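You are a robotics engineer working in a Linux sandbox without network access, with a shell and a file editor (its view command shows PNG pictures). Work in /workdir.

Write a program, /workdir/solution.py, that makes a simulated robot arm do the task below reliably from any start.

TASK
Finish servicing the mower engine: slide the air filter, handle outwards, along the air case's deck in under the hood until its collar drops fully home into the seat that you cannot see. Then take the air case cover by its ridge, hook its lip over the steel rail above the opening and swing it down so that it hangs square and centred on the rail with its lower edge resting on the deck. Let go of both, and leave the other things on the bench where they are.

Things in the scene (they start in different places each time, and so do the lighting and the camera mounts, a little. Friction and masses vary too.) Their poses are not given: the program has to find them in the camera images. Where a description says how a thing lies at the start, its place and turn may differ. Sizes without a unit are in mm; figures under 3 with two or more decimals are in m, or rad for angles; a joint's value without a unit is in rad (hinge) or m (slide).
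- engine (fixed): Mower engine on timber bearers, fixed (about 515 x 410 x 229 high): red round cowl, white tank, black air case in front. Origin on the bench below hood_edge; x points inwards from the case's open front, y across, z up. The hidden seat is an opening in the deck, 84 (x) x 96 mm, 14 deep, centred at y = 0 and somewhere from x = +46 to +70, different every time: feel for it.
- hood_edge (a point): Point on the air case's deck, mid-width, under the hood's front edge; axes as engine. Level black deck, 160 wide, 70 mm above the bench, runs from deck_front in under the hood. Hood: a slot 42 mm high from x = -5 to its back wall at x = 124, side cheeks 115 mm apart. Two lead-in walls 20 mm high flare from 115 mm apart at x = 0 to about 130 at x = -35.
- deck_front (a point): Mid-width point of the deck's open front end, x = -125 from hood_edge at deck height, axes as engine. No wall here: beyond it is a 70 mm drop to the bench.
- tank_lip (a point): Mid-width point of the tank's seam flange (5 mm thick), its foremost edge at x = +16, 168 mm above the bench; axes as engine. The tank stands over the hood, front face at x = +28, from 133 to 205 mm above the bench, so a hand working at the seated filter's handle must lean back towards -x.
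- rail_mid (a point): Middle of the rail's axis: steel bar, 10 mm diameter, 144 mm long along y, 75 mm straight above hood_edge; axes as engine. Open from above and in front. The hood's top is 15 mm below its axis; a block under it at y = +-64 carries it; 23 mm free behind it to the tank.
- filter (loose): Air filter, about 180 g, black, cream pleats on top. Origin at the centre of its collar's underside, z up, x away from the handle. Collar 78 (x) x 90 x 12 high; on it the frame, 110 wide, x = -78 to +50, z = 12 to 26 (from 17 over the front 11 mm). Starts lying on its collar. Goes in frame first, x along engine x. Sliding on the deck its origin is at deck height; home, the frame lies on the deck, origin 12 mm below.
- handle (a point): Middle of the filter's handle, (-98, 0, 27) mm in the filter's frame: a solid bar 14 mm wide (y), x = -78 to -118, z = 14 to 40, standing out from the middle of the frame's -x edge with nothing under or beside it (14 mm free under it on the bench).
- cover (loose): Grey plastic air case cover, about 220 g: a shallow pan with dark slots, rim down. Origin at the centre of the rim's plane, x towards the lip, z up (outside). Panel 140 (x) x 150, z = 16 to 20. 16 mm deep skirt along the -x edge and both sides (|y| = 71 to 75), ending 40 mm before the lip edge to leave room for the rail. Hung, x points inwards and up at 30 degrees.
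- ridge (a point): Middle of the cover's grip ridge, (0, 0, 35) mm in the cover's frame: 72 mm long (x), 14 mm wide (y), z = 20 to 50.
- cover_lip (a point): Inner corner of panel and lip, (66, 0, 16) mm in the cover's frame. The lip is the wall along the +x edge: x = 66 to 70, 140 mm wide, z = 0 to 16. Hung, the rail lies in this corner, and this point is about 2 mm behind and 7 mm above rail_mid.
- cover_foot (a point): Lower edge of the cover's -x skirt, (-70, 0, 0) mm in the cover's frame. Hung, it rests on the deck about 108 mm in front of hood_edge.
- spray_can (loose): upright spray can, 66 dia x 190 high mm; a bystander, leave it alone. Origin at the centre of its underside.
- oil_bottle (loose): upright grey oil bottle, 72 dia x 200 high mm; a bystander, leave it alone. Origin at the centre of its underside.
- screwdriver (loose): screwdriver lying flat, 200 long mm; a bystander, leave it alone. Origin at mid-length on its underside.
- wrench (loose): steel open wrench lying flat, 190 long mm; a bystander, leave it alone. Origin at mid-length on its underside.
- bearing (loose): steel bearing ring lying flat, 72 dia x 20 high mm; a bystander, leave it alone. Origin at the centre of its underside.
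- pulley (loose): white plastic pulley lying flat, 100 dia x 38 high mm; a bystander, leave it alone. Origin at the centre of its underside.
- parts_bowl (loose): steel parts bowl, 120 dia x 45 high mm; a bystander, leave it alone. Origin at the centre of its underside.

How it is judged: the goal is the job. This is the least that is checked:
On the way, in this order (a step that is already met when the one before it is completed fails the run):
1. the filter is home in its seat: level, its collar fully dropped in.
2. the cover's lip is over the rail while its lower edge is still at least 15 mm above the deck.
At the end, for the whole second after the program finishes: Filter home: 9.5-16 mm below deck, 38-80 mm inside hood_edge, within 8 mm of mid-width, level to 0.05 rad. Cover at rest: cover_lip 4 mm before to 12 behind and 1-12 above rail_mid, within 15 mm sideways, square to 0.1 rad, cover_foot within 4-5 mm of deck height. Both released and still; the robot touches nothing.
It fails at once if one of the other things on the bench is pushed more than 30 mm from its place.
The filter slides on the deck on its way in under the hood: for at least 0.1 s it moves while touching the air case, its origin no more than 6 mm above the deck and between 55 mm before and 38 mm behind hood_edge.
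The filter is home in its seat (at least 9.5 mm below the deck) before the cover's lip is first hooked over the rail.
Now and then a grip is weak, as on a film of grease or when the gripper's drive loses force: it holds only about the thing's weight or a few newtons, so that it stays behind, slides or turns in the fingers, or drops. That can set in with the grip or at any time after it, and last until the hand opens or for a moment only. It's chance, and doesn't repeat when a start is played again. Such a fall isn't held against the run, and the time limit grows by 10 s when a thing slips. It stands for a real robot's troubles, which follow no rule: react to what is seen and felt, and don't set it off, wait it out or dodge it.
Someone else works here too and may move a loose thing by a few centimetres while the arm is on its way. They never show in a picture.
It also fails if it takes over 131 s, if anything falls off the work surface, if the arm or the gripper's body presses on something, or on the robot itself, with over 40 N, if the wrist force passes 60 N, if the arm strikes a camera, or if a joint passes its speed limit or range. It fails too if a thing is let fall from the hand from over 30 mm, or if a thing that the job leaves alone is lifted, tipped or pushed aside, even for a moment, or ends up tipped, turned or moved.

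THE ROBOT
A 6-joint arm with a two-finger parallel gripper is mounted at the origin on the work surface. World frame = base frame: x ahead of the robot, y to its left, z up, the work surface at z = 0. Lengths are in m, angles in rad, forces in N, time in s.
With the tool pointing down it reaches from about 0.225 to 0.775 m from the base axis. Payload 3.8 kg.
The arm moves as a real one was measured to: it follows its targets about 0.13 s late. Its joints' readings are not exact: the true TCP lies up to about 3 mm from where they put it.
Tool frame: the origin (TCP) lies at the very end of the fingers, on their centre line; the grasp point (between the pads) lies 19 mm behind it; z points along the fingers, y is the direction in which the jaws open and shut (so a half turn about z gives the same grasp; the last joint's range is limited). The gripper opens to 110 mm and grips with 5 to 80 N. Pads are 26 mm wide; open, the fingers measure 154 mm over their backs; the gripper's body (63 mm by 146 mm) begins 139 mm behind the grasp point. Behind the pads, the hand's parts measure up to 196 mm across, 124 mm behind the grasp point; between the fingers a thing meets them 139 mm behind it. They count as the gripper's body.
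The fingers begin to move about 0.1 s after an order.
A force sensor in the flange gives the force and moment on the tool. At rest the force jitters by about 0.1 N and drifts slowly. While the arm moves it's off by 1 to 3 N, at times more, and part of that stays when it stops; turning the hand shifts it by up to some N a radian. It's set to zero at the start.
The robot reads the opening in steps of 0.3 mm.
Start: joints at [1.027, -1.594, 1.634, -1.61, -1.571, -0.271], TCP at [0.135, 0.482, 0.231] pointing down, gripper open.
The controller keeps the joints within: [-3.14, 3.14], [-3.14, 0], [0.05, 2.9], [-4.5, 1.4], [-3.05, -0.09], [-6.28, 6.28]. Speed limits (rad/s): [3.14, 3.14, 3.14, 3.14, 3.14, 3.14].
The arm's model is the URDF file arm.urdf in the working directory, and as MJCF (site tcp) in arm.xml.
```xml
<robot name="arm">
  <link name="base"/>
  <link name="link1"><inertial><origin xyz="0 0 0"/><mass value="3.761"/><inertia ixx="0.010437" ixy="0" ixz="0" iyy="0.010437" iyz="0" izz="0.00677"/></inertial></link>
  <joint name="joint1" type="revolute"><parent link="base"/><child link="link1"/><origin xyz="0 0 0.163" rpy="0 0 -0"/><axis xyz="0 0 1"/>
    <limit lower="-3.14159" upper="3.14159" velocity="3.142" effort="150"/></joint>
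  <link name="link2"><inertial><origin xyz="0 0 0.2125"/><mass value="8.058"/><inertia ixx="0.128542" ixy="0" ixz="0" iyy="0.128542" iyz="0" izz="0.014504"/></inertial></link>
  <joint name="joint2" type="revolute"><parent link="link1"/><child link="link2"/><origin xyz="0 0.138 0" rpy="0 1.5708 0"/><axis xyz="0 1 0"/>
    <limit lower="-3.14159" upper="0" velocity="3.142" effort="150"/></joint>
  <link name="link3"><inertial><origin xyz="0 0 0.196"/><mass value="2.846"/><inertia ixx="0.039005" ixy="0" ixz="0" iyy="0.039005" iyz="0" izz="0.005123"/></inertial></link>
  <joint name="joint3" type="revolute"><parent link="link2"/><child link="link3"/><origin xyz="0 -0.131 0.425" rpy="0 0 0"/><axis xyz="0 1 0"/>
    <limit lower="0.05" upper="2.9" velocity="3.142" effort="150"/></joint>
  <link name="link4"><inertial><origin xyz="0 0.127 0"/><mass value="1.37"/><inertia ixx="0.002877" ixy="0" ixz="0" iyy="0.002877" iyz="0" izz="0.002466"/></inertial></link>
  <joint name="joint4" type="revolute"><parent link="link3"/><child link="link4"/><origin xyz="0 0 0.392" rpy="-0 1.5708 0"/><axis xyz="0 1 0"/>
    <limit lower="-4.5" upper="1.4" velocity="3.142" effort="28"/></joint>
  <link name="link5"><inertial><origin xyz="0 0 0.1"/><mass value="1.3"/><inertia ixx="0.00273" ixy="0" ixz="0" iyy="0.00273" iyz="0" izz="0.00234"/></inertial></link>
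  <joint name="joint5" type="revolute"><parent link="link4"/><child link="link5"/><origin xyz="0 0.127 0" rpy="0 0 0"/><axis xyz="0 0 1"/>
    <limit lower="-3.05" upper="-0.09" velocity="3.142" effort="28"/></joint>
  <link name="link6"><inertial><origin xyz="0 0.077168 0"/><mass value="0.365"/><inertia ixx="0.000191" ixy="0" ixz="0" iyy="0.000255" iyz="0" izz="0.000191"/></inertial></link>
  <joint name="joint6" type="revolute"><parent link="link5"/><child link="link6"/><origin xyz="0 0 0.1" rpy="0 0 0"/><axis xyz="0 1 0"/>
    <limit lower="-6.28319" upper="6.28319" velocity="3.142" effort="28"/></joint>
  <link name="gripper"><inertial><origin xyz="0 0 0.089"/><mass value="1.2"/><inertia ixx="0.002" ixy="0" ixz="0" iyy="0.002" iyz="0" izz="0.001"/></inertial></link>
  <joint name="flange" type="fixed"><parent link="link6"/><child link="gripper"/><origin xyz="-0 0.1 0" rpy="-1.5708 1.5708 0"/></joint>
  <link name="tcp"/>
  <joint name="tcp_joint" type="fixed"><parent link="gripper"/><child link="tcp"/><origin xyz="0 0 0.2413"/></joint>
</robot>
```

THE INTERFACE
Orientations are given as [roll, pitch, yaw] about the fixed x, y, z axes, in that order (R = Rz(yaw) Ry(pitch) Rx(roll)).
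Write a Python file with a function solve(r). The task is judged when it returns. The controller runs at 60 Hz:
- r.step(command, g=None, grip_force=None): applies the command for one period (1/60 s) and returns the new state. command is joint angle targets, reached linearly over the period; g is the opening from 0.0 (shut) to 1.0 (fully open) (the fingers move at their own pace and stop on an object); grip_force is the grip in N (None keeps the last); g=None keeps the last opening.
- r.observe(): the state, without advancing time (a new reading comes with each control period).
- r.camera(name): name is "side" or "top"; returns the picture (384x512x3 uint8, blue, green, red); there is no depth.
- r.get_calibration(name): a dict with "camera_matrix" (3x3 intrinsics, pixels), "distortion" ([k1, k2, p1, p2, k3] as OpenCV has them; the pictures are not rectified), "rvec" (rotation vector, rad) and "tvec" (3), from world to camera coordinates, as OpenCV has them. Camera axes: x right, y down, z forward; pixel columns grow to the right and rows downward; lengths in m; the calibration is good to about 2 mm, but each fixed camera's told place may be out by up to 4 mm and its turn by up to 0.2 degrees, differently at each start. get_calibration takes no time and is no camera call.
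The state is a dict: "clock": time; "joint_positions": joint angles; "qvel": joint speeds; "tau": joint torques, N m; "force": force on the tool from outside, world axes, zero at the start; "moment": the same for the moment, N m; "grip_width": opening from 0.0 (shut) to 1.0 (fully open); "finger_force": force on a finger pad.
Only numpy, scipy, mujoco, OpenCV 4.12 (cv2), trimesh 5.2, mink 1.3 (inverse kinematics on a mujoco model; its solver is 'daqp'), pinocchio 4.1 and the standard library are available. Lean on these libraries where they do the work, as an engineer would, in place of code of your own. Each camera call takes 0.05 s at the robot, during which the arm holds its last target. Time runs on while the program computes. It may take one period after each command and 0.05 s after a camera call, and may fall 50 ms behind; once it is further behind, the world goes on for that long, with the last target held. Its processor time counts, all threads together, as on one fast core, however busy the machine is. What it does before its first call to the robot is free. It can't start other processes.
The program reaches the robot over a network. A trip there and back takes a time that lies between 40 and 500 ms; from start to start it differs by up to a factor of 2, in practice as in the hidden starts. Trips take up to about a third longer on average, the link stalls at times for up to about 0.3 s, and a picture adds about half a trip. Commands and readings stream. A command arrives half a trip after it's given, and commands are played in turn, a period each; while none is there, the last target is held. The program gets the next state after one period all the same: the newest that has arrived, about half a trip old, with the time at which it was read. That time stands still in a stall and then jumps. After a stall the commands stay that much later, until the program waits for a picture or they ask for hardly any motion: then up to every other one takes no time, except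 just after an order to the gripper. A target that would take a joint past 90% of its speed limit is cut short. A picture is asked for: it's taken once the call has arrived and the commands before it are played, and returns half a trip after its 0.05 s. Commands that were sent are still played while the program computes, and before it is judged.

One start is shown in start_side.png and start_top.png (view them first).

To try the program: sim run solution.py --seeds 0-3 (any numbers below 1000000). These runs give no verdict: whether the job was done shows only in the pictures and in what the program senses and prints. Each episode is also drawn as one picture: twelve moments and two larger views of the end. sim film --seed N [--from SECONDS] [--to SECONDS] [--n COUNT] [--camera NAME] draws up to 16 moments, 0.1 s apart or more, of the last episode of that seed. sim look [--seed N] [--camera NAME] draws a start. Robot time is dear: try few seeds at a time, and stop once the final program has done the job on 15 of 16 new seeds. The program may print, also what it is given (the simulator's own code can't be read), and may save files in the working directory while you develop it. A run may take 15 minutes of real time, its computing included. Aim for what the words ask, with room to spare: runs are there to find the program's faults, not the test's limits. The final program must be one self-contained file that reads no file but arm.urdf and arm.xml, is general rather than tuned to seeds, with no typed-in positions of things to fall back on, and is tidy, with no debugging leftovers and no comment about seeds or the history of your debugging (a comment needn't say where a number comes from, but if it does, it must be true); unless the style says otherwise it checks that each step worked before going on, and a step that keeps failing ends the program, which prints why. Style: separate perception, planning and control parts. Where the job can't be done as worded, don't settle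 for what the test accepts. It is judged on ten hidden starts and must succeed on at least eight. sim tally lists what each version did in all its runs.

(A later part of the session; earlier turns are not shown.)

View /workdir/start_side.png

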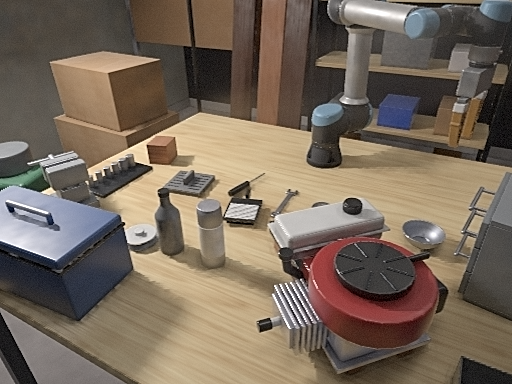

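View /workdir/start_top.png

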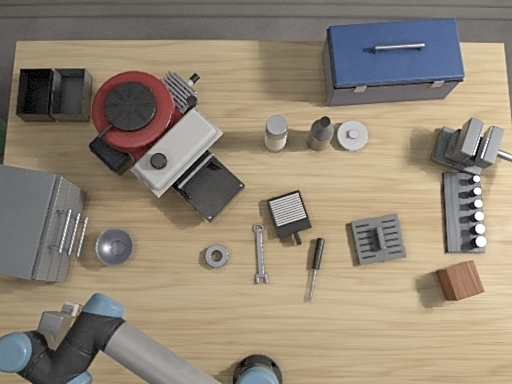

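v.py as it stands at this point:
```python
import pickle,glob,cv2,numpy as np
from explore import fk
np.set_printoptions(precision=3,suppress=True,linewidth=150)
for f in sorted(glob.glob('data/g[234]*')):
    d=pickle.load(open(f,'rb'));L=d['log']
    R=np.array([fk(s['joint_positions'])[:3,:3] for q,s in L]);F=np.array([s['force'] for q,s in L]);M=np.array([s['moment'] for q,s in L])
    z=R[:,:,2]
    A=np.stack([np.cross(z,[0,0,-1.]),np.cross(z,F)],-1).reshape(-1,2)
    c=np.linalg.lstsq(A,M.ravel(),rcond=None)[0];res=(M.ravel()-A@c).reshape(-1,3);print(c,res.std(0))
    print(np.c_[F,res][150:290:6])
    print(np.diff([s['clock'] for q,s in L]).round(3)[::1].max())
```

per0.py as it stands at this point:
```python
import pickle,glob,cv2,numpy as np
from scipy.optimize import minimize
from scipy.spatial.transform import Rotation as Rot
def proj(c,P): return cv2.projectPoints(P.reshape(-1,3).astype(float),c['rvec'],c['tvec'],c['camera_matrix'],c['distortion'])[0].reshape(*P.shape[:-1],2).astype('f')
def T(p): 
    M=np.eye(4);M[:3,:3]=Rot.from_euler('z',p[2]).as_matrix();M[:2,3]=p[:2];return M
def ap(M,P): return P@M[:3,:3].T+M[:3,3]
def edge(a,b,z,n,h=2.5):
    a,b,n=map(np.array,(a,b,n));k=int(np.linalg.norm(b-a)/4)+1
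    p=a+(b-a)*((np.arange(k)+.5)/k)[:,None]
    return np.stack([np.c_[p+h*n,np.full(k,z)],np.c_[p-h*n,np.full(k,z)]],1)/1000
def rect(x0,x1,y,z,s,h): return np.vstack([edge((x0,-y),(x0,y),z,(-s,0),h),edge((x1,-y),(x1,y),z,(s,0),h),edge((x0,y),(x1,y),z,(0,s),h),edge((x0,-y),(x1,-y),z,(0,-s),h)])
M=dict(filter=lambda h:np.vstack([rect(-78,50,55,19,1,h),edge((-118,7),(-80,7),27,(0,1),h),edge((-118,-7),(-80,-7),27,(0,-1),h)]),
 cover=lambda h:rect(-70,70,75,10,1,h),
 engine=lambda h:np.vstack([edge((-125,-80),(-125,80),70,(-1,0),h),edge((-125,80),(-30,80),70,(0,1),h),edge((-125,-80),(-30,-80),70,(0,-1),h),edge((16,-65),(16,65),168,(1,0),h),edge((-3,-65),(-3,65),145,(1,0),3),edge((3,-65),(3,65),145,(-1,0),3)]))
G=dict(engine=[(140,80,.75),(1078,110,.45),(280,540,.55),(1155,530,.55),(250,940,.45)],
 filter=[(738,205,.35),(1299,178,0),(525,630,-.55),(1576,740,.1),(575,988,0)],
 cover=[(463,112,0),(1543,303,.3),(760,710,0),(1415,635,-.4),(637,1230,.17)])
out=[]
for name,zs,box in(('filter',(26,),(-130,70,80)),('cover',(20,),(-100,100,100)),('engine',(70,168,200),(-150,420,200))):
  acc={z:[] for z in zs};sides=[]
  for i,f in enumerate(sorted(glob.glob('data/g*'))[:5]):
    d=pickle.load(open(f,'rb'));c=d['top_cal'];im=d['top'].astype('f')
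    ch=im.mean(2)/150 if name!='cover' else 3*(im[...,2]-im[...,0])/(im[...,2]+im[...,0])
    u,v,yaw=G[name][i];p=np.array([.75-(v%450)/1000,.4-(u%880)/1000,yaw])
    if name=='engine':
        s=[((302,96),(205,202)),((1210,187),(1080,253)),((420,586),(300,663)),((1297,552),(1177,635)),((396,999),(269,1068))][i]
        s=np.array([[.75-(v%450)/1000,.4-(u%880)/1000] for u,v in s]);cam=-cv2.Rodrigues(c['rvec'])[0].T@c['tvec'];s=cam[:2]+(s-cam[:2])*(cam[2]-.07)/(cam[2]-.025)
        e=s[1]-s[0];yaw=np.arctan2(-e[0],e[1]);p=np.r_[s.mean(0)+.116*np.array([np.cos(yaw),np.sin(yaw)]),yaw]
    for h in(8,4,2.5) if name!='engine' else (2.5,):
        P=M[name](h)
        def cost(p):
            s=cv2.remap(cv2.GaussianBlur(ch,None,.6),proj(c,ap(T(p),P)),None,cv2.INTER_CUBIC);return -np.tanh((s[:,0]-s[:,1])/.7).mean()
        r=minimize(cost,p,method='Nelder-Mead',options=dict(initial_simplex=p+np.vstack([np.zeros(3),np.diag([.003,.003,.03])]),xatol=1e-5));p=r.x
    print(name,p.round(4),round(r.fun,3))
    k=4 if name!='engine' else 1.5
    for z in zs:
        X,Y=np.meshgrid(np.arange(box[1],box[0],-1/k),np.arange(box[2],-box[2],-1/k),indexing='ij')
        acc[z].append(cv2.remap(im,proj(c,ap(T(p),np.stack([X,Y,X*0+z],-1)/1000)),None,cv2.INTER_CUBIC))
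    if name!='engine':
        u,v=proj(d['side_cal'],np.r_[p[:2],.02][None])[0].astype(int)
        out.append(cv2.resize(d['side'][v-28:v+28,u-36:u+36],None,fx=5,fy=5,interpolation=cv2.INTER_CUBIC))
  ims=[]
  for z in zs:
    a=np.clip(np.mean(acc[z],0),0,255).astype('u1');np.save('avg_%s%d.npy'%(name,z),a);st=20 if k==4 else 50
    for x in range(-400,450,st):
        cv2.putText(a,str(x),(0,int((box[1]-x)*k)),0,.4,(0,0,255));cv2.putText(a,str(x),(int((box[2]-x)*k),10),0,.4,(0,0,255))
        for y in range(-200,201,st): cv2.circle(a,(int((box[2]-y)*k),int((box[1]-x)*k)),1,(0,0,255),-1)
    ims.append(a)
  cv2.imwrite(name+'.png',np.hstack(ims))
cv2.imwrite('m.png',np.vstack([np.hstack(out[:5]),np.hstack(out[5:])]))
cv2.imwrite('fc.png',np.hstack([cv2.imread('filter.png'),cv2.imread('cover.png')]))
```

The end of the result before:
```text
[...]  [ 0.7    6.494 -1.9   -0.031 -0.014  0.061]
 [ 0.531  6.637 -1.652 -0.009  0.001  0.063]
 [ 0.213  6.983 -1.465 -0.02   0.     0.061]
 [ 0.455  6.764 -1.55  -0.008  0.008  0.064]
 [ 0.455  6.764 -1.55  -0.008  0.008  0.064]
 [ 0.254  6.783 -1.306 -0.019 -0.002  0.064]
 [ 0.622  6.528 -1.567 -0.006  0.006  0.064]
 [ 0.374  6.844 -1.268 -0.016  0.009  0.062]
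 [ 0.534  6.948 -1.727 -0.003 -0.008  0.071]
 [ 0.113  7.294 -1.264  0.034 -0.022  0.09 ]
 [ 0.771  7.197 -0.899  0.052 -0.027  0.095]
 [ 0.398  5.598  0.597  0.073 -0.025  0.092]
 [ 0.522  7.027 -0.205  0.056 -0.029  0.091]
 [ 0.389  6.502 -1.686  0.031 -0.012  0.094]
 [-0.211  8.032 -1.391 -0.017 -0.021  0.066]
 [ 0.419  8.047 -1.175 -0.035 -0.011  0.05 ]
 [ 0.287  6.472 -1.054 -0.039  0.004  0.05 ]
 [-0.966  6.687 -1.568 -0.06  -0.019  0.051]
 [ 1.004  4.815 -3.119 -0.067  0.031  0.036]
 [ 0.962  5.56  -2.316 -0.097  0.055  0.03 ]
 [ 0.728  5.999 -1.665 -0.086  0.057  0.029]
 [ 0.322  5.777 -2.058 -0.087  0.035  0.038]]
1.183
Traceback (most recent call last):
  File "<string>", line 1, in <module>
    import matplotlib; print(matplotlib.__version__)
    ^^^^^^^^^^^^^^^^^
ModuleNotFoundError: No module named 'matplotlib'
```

```bash
cd /workdir; cat > p1.py <<'E'
"""Service the mower engine: seat the air filter, then hang the air case cover.

The program has four parts: perception (poses from pictures), planning (where
the parts and the hand have to be), control (streamed and guarded arm motion)
and the task (the steps, their checks and the recoveries).

Poses are 4x4 matrices in metres. The "hand" frame sits at the TCP with x ahead,
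y along the jaws' travel and z up the fingers, so that its pitch is the lean back.
"""
from collections import deque
from dataclasses import dataclass
from pathlib import Path

import cv2
import mink
import mujoco
import numpy as np
from scipy.optimize import minimize
from scipy.spatial.transform import Rotation, Slerp

cv2.setNumThreads(1)

MM = 1e-3
DEG = np.pi / 180
inv = np.linalg.inv

DECK_Z = 70 * MM
RAIL_Z = 145 * MM


class StepFailed(Exception):
    """A step's check failed; the message says why."""


def pose(x=0.0, y=0.0, z=0.0, yaw=0.0, pitch=0.0, roll=0.0):
    """Pose from a place and a turn; positive pitch lifts the x axis."""
    T = np.eye(4)
    T[:3, :3] = Rotation.from_euler("ZYX", [yaw, -pitch, roll]).as_matrix()
    T[:3, 3] = x, y, z
    return T


def unpack(T):
    """The inverse of pose(): x, y, z, yaw, pitch, roll."""
    return np.r_[T[:3, 3], Rotation.from_matrix(T[:3, :3]).as_euler("ZYX") * [1, -1, 1]]


def shifted(T, offset):
    """T moved by a world vector."""
    return pose(*offset) @ T


def transform(T, points):
    return points @ T[:3, :3].T + T[:3, 3]


def difference(A, B):
    """Distance and angle between two poses."""
    D = inv(A) @ B
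    return np.linalg.norm(D[:3, 3]), Rotation.from_matrix(D[:3, :3]).magnitude()


# ------------------------------------------------------------------ perception
#
# A thing's look is a set of probes: pairs of points in its frame, of which the
# first is brighter (or more wood-coloured) than the second. A pose's score is the
# mean saturated contrast over the probes, which tolerates shadows and occlusion.
# Features that the task gives no sizes for were measured in the pictures.

BRIGHT, WOODY = 0, 1
X, Y, Z, YAW, PITCH, ROLL = range(6)


@dataclass
class Probes:
    points: np.ndarray      # n x 2 x 3
    channel: np.ndarray
    weight: np.ndarray

    @staticmethod
    def of(*groups):
        """Join (point pairs in mm, channel, weight of the group) triples."""
        weight = np.concatenate([np.full(len(p), w / len(p)) for p, _, w in groups])
        return Probes(np.vstack([p for p, _, _ in groups]) * MM,
                      np.concatenate([np.full(len(p), c) for p, c, _ in groups]),
                      weight / weight.sum())


def along(start, end, z, first, second, step=5.0):
    """Probes along a line at height z, their two points at the given xy offsets."""
    start, end = np.array(start, float), np.array(end, float)
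    n = int(np.linalg.norm(end - start) / step) + 1
    line = start + (end - start) * ((np.arange(n) + 0.5) / n)[:, None]
    return np.stack([np.c_[line + o, np.full(n, z)] for o in (first, second)], axis=1)


def edge(start, end, z, towards, step=5.0):
    """Probes across an edge; `towards` is the offset to its brighter side."""
    return along(start, end, z, np.array(towards), -np.array(towards), step)


def outline(x0, x1, y, z, gap, step=5.0):
    """Probes round a rectangle that is brighter outside (gap > 0) or inside (gap < 0)."""
    return np.vstack([edge((x0, -y), (x0, y), z, (-gap, 0), step), edge((x1, -y), (x1, y), z, (gap, 0), step),
                      edge((x0, y), (x1, y), z, (0, gap), step), edge((x0, -y), (x1, -y), z, (0, -gap), step)])


def filter_probes(gap, step):
    handle = [edge((-118, s * 7), (-82, s * 7), 27, (0, s * gap), step) for s in (-1, 1)]
    return Probes.of((outline(-42, 42, 49, 27, -gap, step), BRIGHT, 6),
                     (along((-60, -45), (-60, 45), 26, (30, 0), (0, 0), step), BRIGHT, 1),
                     (outline(-78, 50, 55, 20, gap, step), BRIGHT, 1.5),
                     (np.vstack(handle), BRIGHT, 0.5))


def cover_probes(gap, step):
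    slots = [(x, s) for x in range(-50, 51, 20) for s in (-1, 1)]
    flanks = [along((x, s * 22), (x, s * 62), 20, (d * 2 * gap, 0), (0, 0), 2 * step)
              for x, s in slots for d in (-1, 1)]
    ends = [edge((x, s * y), (x, s * y), 20, (0, s * d * gap)) for x, s in slots for y, d in ((20, -1), (64, 1))]
    return Probes.of((np.vstack(flanks), BRIGHT, 4), (np.vstack(ends), BRIGHT, 2),
                     (outline(-70, 70, 75, 13, gap, step), WOODY, 1.5))


def engine_probes(gap, step):
    rail = [along((0, -68), (0, 68), 146, (0, 0), (d * 2 * gap, 0), step) for d in (-1, 1)]
    tank = [edge((16, -78), (16, 78), 168, (gap, 0), step)]
    screws = [along((-115, y), (-115, y), 71, (0, 0), 2 * gap * np.array(d))
              for y in (-70, 70) for d in ((1, 0), (-1, 0), (0, 1), (0, -1))]
    flange = [edge((18, s * 135), (120, s * 135), 168, (0, s * gap), step) for s in (-1, 1)]
    deck = [edge((-125, s * 80), (-40, s * 80), 68, (0, s * gap), step) for s in (-1, 1)]
    deck.append(edge((-125, -80), (-125, 80), 68, (-gap, 0), step))
    return Probes.of((np.vstack(rail), BRIGHT, 1), (np.vstack(tank), BRIGHT, 2), (np.vstack(screws), BRIGHT, 2),
                     (np.vstack(flange), WOODY, 1), (np.vstack(deck), BRIGHT, 1))


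class Look:
    """A thing's coarse probes (to find it) and fine ones (to fit it)."""

    def __init__(self, probes, face_z, least_score):
        self.coarse, self.fine = probes(4.5, 14.0), probes(2.5, 5.0)
        self.face_z = face_z
        self.least_score = least_score


FILTER_LOOK = Look(filter_probes, 27 * MM, 0.40)
COVER_LOOK = Look(cover_probes, 20 * MM, 0.20)
ENGINE_LOOK = Look(engine_probes, DECK_Z, 0.30)
COWL_CENTRE = np.array([255, 0, 180]) * MM


class Picture:
    """One calibrated picture, as brightness and wood-colour channels."""

    CELL = 3 * MM
    BENCH_X = np.arange(0.15, 0.90, CELL)
    BENCH_Y = np.arange(-0.60, 0.55, CELL)

    def __init__(self, image, calibration):
        self.K, self.distortion = calibration["camera_matrix"], calibration["distortion"]
        self.rvec, self.tvec = calibration["rvec"], calibration["tvec"]
        self.R = cv2.Rodrigues(self.rvec)[0]
        self.eye = -self.R.T @ self.tvec
        self.bgr = cv2.GaussianBlur(cv2.undistort(image, self.K, self.distortion).astype(np.float32), None, 0.6)
        blue, _, red = cv2.split(self.bgr)
        grey = self.bgr.mean(axis=2)
        warmth = (red - blue) / (red + blue + 20)
        self.channels = cv2.merge([2 * grey / np.median(grey), warmth / np.percentile(warmth, 70)])

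    def sample(self, points, image=None):
        """The channels at world points (rows x columns x 3)."""
        p = (points @ self.R.T + self.tvec) @ self.K.T
        pixels = (p[..., :2] / p[..., 2:]).astype(np.float32)
        return cv2.remap(self.channels if image is None else image, pixels, None, cv2.INTER_CUBIC,
                         borderMode=cv2.BORDER_REPLICATE)

    def plan_view(self, z):
        """The channels on the bench grid, as if everything lay at height z."""
        x, y = np.meshgrid(self.BENCH_X, self.BENCH_Y, indexing="ij")
        return self.sample(np.dstack([x, y, np.full_like(x, z)]))

    def at_height(self, point, z):
        """The point at height z that looks the same as `point` from the camera."""
        return self.eye + (point - self.eye) * (z - self.eye[2]) / (point[2] - self.eye[2])

    def score(self, probes, T):
        values = self.sample(transform(T, probes.points))[np.arange(len(probes.channel)), :, probes.channel]
        return float(np.tanh(values[:, 0] - values[:, 1]) @ probes.weight)

    def fit(self, look, T, free=(X, Y, YAW), pivot=np.eye(4)):
        """Refine the free coordinates of pose T, about `pivot` in its frame. Returns (pose, score)."""
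        free, start, back = list(free), unpack(T @ pivot), inv(pivot)
        scale = np.array([3 * MM, 3 * MM, 6 * MM, 3 * DEG, 5 * DEG, 5 * DEG])[free]

        def candidate(u):
            p = start.copy()
            p[free] += u * scale
            return pose(*p) @ back

        u = np.zeros(len(free))
        for probes, size in ((look.coarse, 1.0), (look.fine, 0.4)):
            simplex = u + size * np.vstack([np.zeros(len(u)), np.eye(len(u))])
            best = minimize(lambda v: -self.score(probes, candidate(v)), u, method="Nelder-Mead",
                            options=dict(initial_simplex=simplex, xatol=0.03, fatol=1e-3))
            u = best.x
        return candidate(u), -best.fun

    def search(self, look, yaws, z=0.0, near=None, radius=60 * MM):
        """The best pose of a thing lying level at height z, anywhere or near a point: (pose, score)."""
        planes = cv2.split(self.plan_view(z + look.face_z))
        border = int(0.14 / self.CELL)
        planes = [np.pad(p, border, mode="edge") for p in planes]
        rows, cols = (np.flatnonzero(np.abs(axis - near[k]) < radius) if near is not None else np.arange(len(axis))
                      for k, axis in enumerate((self.BENCH_X, self.BENCH_Y)))
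        if not len(rows) or not len(cols):
            return np.eye(4), 0.0
        probes, found = look.coarse, []
        for yaw in yaws:
            cells = np.rint(transform(pose(yaw=yaw), probes.points)[..., :2] / self.CELL).astype(int)
            total = np.zeros((len(rows), len(cols)), np.float32)
            for pair, channel, weight in zip(cells + border + [rows[0], cols[0]], probes.channel, probes.weight):
                a, b = (planes[channel][i:i + len(rows), j:j + len(cols)] for i, j in pair)
                total = cv2.scaleAdd(cv2.min(a - b, 0.6), weight, total)
            i, j = np.unravel_index(total.argmax(), total.shape)
            found.append((total[i, j], pose(self.BENCH_X[rows[i]], self.BENCH_Y[cols[j]], z, yaw)))
        found.sort(key=lambda f: -f[0])
        return max((self.fit(look, T) for _, T in found[:3]), key=lambda f: f[1])

    def find_engine(self):
        """The red cowl gives the engine's rough place; the air case and tank give its pose."""
        blue, green, red = cv2.split(self.bgr)
        count, labels, stats, _ = cv2.connectedComponentsWithStats((red > 1.55 * np.maximum(green, blue) + 5).astype(np.uint8))
        if count < 2:
            raise StepFailed("the engine's red cowl is not in the picture")
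        biggest = labels == 1 + stats[1:, cv2.CC_STAT_AREA].argmax()
        moments = cv2.moments(cv2.convexHull(cv2.findNonZero(biggest.astype(np.uint8))))
        ray = self.R.T @ inv(self.K) @ [moments["m10"], moments["m01"], moments["m00"]]
        cowl = self.at_height(self.eye + ray, COWL_CENTRE[2])
        offsets = np.arange(-24, 25, 6) * MM
        bearing = np.arctan2(cowl[1], cowl[0])
        guesses = [pose(*cowl, yaw) for yaw in bearing + np.arange(-90, 90, 2) * DEG]
        shifts = np.array([(dx, dy, 0) for dx in offsets for dy in offsets]) - COWL_CENTRE
        found = []
        for guess in guesses:
            probes = ENGINE_LOOK.coarse
            points = transform(guess, probes.points + shifts[:, None, None])
            values = self.sample(points.reshape(len(shifts), -1, 3)).reshape(len(shifts), -1, 2, 2)
            contrast = (values[:, :, 0] - values[:, :, 1])[:, np.arange(len(probes.channel)), probes.channel]
            scores = np.tanh(contrast) @ probes.weight
            found.append((scores.max(), guess @ pose(*shifts[scores.argmax()])))
        found.sort(key=lambda f: -f[0])
        engine, score = max((self.fit(ENGINE_LOOK, T) for _, T in found[:3]), key=lambda f: f[1])
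        if score < ENGINE_LOOK.least_score:
            raise StepFailed("the engine's air case is not recognised")
        return engine
E
cat > t1.py <<'E'
from p1 import *
import pickle,glob,time
np.set_printoptions(precision=1,suppress=True,linewidth=150)
sets=[pickle.load(open(f,'rb')) for f in sorted(glob.glob('data/g*'))]
items=[(d['top'],d['top_cal']) for d in sets]+[(sets[0]['top2'],sets[0]['top_cal'])]+[(cv2.imread('pics/look_%d.png'%i),sets[0]['top_cal']) for i in [2]+list(range(6,15))]
out=[]
for im,c in items:
    t=time.process_time();P=Picture(im,c);E=P.find_engine();t1=time.process_time()
    F,sf=P.search(FILTER_LOOK,np.arange(-180,180,8)*DEG);t2=time.process_time()
    C,sc=P.search(COVER_LOOK,np.arange(-90,90,5)*DEG);t3=time.process_time()
    f=lambda T:unpack(T)[[0,1,3]]*[1e3,1e3,1/DEG]
    print(f(E),'%.2f'%P.score(ENGINE_LOOK.fine,E),f(F),'%.2f'%sf,f(C),'%.2f'%sc,'t %.2f %.2f %.2f'%(t1-t,t2-t1,t3-t2))
    v=cv2.resize(cv2.undistort(im,P.K,P.distortion),None,fx=2,fy=2)
    for L,T in((ENGINE_LOOK,E),(FILTER_LOOK,F),(COVER_LOOK,C)):
        p=(transform(T,L.fine.points.mean(1))@P.R.T+P.tvec)@P.K.T
        for u in (p[:,:2]/p[:,2:]+.5)*2: v[int(u[1]),int(u[0])]=(0,255,0)
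    out.append(v[180:560,240:840])
cv2.imwrite('m.png',np.vstack([np.hstack(out[i:i+3]) for i in range(0,15,3)]))
E
OMP_NUM_THREADS=1 python t1.py
```

View /workdir/m.png

```text
[668.6 227.7  47.7] 0.75 [ 544.3 -339.9   19. ] 0.80 [640.4 -62.9  -1.4] 0.48 t 0.25 14.28 16.79
[624.8 183.7  27.3] 0.71 [573.2 -17.9   1.8] 0.78 [ 448.9 -264.2   16.1] 0.48 t 0.28 14.35 16.90
[662.8 101.3  32.8] 0.74 [ 568.3 -122.1  -29.9] 0.82 [ 490.1 -360.9    1.5] 0.49 t 0.25 14.55 17.39
[690.9 109.2  35.5] 0.66 [ 458.2 -299.3    7.9] 0.70 [ 569.3 -133.4  -23. ] 0.46 t 0.28 14.82 17.08
[707.3 120.1  28.4] 0.73 [ 661.5 -173.9   -1. ] 0.83 [ 420.9 -237.3   10.6] 0.43 t 0.25 14.57 16.77
[668.6 227.7  47.7] 0.75 [ 544.3 -340.    19. ] 0.80 [640.4 -62.8  -1.4] 0.48 t 0.25 14.88 17.15
[707.6 111.1  36.6] 0.71 [626.2 -90.7  -3.3] 0.80 [ 532.2 -415.6    3.5] 0.53 t 0.24 14.80 16.62
[596.1 189.2  24.6] 0.66 [ 396.9 -339.5    1.6] 0.74 [502.8 -64.1 -16.5] 0.48 t 0.22 14.26 16.83
[608.9 148.8  40.2] 0.75 [ 548.2 -157.   -29.7] 0.78 [ 495.5 -333.5  -34.6] 0.51 t 0.23 14.28 16.61
[645.6 240.1  44.3] 0.70 [ 554.9 -393.3  -35.8] 0.78 [602.  -66.9 -16.6] 0.52 t 0.24 14.34 17.13
[670.4 241.8  26.6] 0.64 [ 562.2 -107.4   -6.3] 0.74 [ 537.3 -275.2  -12.7] 0.47 t 0.24 14.66 16.89
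[687.6  74.6  25.9] 0.74 [ 635.8 -189.2   -0.3] 0.81 [ 422.6 -270.4    5.5] 0.44 t 0.25 14.64 17.42
[664.8 154.1  28.4] 0.73 [ 598.5 -323.4   27.2] 0.81 [569.4 -83.2  -5.3] 0.45 t 0.28 15.43 16.97
[685.4 203.   31.3] 0.69 [629.3 -47.   31.8] 0.71 [ 580.6 -247.     3.3] 0.43 t 0.24 14.28 16.82
[686.1 169.1  42.7] 0.73 [ 583.5 -235.2    8.7] 0.78 [536.7 -36.8  19.2] 0.51 t 0.22 14.31 17.30
[706.9 100.2  24.7] 0.70 [ 658.1 -207.9   -6.8] 0.72 [ 509.4 -423.6   -1.9] 0.36 t 0.23 14.53 17.46
```

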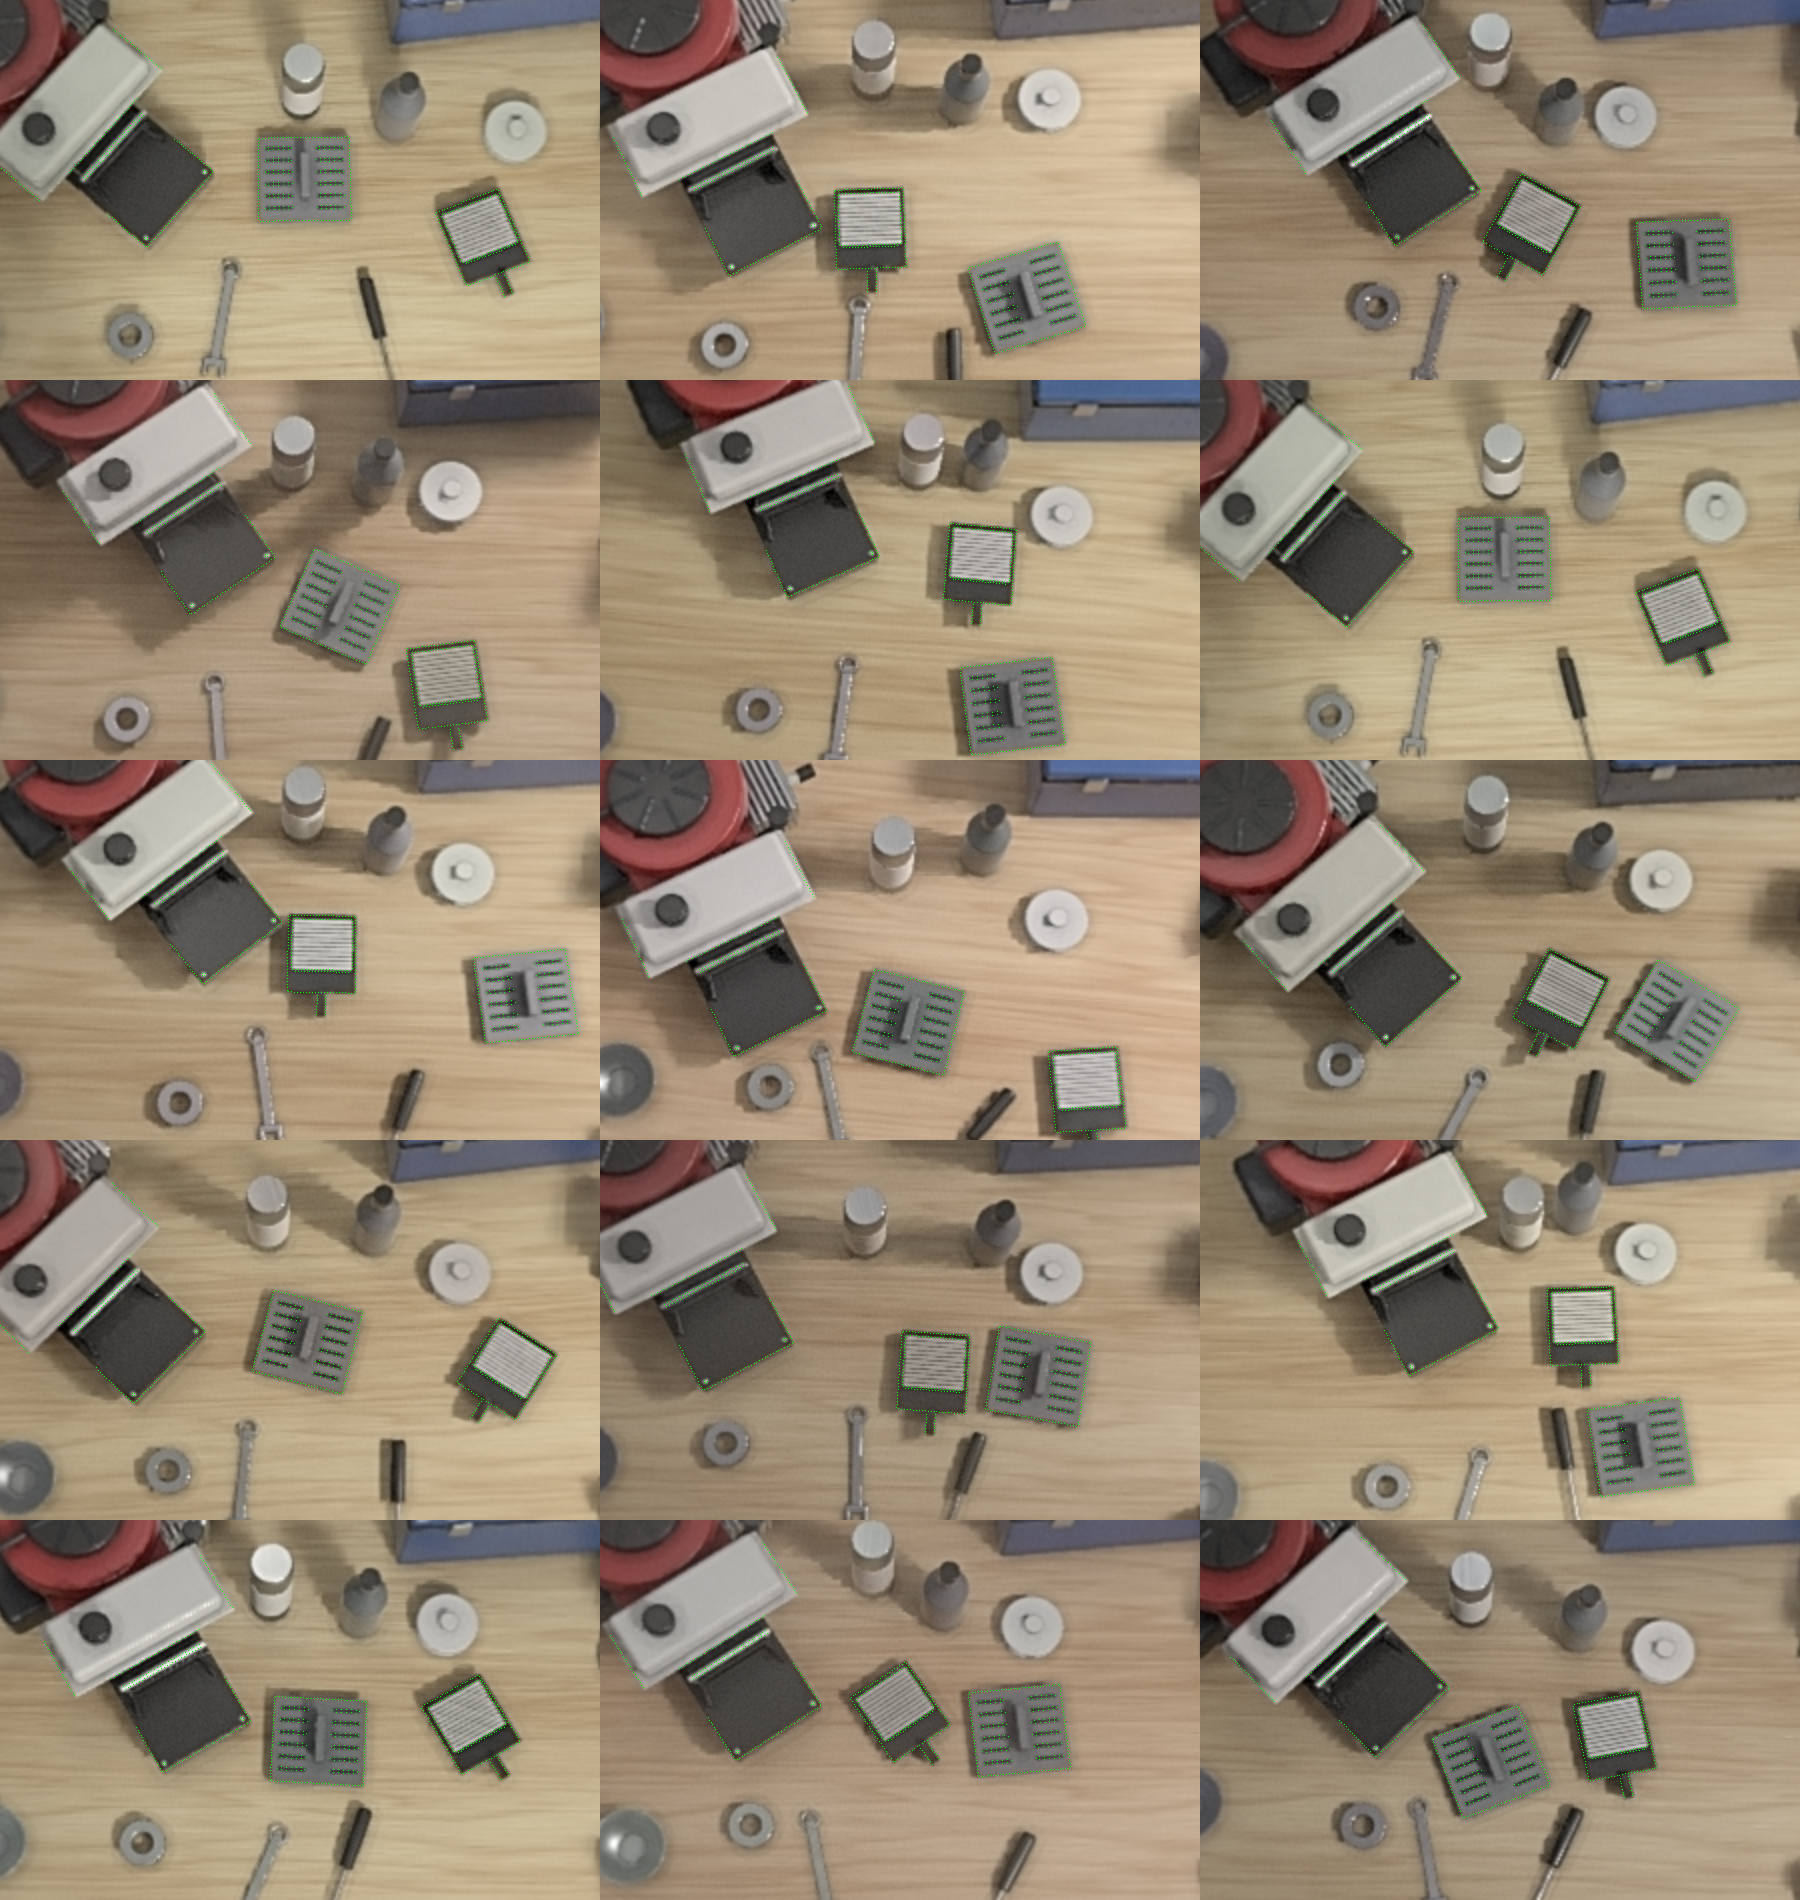

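```bash
cd /workdir; python - <<'E'
s=open('p1.py').read()
a=s.index("        planes = cv2.split(self.plan_view");b=s.index("        found.sort(key",a)
s=s[:a]+'''        border = int(0.14 / self.CELL)
        planes = [np.pad((40 * p).astype(np.int16), border, mode="edge")
                  for p in cv2.split(self.plan_view(z + look.face_z))]
        rows, cols = (np.flatnonzero(np.abs(axis - near[k]) < radius) if near is not None else np.arange(len(axis))
                      for k, axis in enumerate((self.BENCH_X, self.BENCH_Y)))
        if not len(rows) or not len(cols):
            return np.eye(4), 0.0
        probes, found = look.coarse, []
        contrast = np.empty((len(rows), len(cols)), np.int16)
        total, cap = np.empty_like(contrast), np.full_like(contrast, 24)
        for yaw in yaws:
            cells = np.rint(transform(pose(yaw=yaw), probes.points)[..., :2] / self.CELL).astype(int)
            total[:] = 0
            for pair, channel in zip((cells + border + [rows[0], cols[0]]).tolist(), probes.channel):
                np.subtract(*(planes[channel][i:i + len(rows), j:j + len(cols)] for i, j in pair), out=contrast)
                total += np.minimum(contrast, cap, out=contrast)
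            i, j = np.unravel_index(total.argmax(), total.shape)
            found.append((int(total[i, j]), pose(self.BENCH_X[rows[i]], self.BENCH_Y[cols[j]], z, yaw)))
'''+s[b:]
open('p1.py','w').write(s)
E
OMP_NUM_THREADS=1 python t1.py
cat > v.py <<'E'
from p1 import *
import pickle,glob
c=pickle.load(open(sorted(glob.glob('data/g*'))[0],'rb'))['top_cal']
o=[]
for i in range(3,15):
    v=Picture(cv2.imread('pics/look_%d.png'%i),c).plan_view(0)[::-1,::-1,1]
    o.append(np.dstack([np.clip(v*200,0,255)]*2+[(v>.6)*255]))
cv2.imwrite('m.png',np.vstack([np.hstack(o[i:i+4]) for i in range(0,12,4)]))
E
python v.py
```

View /workdir/m.png

```text
[668.6 227.7  47.7] 0.75 [ 544.3 -339.9   19. ] 0.80 [640.4 -62.9  -1.4] 0.48 t 0.26 0.22 0.26
[624.8 183.7  27.3] 0.71 [573.2 -17.9   1.8] 0.78 [ 448.9 -264.1   16.1] 0.48 t 0.24 0.22 0.25
[662.8 101.3  32.8] 0.74 [ 568.3 -122.1  -30. ] 0.82 [ 490.1 -360.9    1.5] 0.49 t 0.24 0.21 0.24
[690.9 109.2  35.5] 0.66 [ 458.2 -299.3    7.9] 0.70 [ 569.3 -133.4  -23. ] 0.46 t 0.23 0.22 0.25
[707.3 120.1  28.4] 0.73 [ 661.5 -173.9   -1. ] 0.83 [ 420.9 -237.3   10.6] 0.43 t 0.23 0.22 0.26
[668.6 227.7  47.7] 0.75 [ 544.3 -340.    19. ] 0.80 [640.4 -62.8  -1.4] 0.48 t 0.22 0.22 0.26
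[707.6 111.1  36.6] 0.71 [626.2 -90.7  -3.3] 0.80 [ 532.2 -415.6    3.5] 0.53 t 0.23 0.22 0.25
[596.1 189.2  24.6] 0.66 [ 396.9 -339.5    1.6] 0.74 [502.8 -64.1 -16.5] 0.48 t 0.23 0.20 0.23
[608.9 148.8  40.2] 0.75 [ 548.2 -157.   -29.7] 0.78 [ 495.5 -333.5  -34.6] 0.51 t 0.23 0.22 0.25
[645.6 240.1  44.3] 0.70 [ 554.9 -393.3  -35.8] 0.78 [602.  -66.9 -16.6] 0.52 t 0.23 0.21 0.24
[670.4 241.8  26.6] 0.64 [ 562.2 -107.4   -6.3] 0.74 [ 537.3 -275.2  -12.7] 0.47 t 0.24 0.21 0.25
[687.6  74.6  25.9] 0.74 [ 635.8 -189.2   -0.3] 0.81 [ 422.6 -270.4    5.5] 0.44 t 0.28 0.24 0.31
[664.8 154.1  28.4] 0.73 [ 598.5 -323.4   27.2] 0.81 [569.4 -83.2  -5.3] 0.45 t 0.29 0.21 0.25
[685.4 203.   31.3] 0.69 [629.3 -47.   31.8] 0.71 [ 580.7 -247.1    3.3] 0.43 t 0.27 0.22 0.25
[686.1 169.1  42.7] 0.73 [ 583.5 -235.2    8.7] 0.78 [536.7 -36.8  19.2] 0.51 t 0.25 0.22 0.26
[706.9 100.2  24.7] 0.70 [ 658.1 -207.9   -6.8] 0.72 [ 509.4 -423.6   -1.9] 0.36 t 0.26 0.23 0.25
[ WARN:0@1.084] global loadsave.cpp:1063 imwrite_ Unsupported depth image for selected encoder is fallbacked to CV_8U.
```

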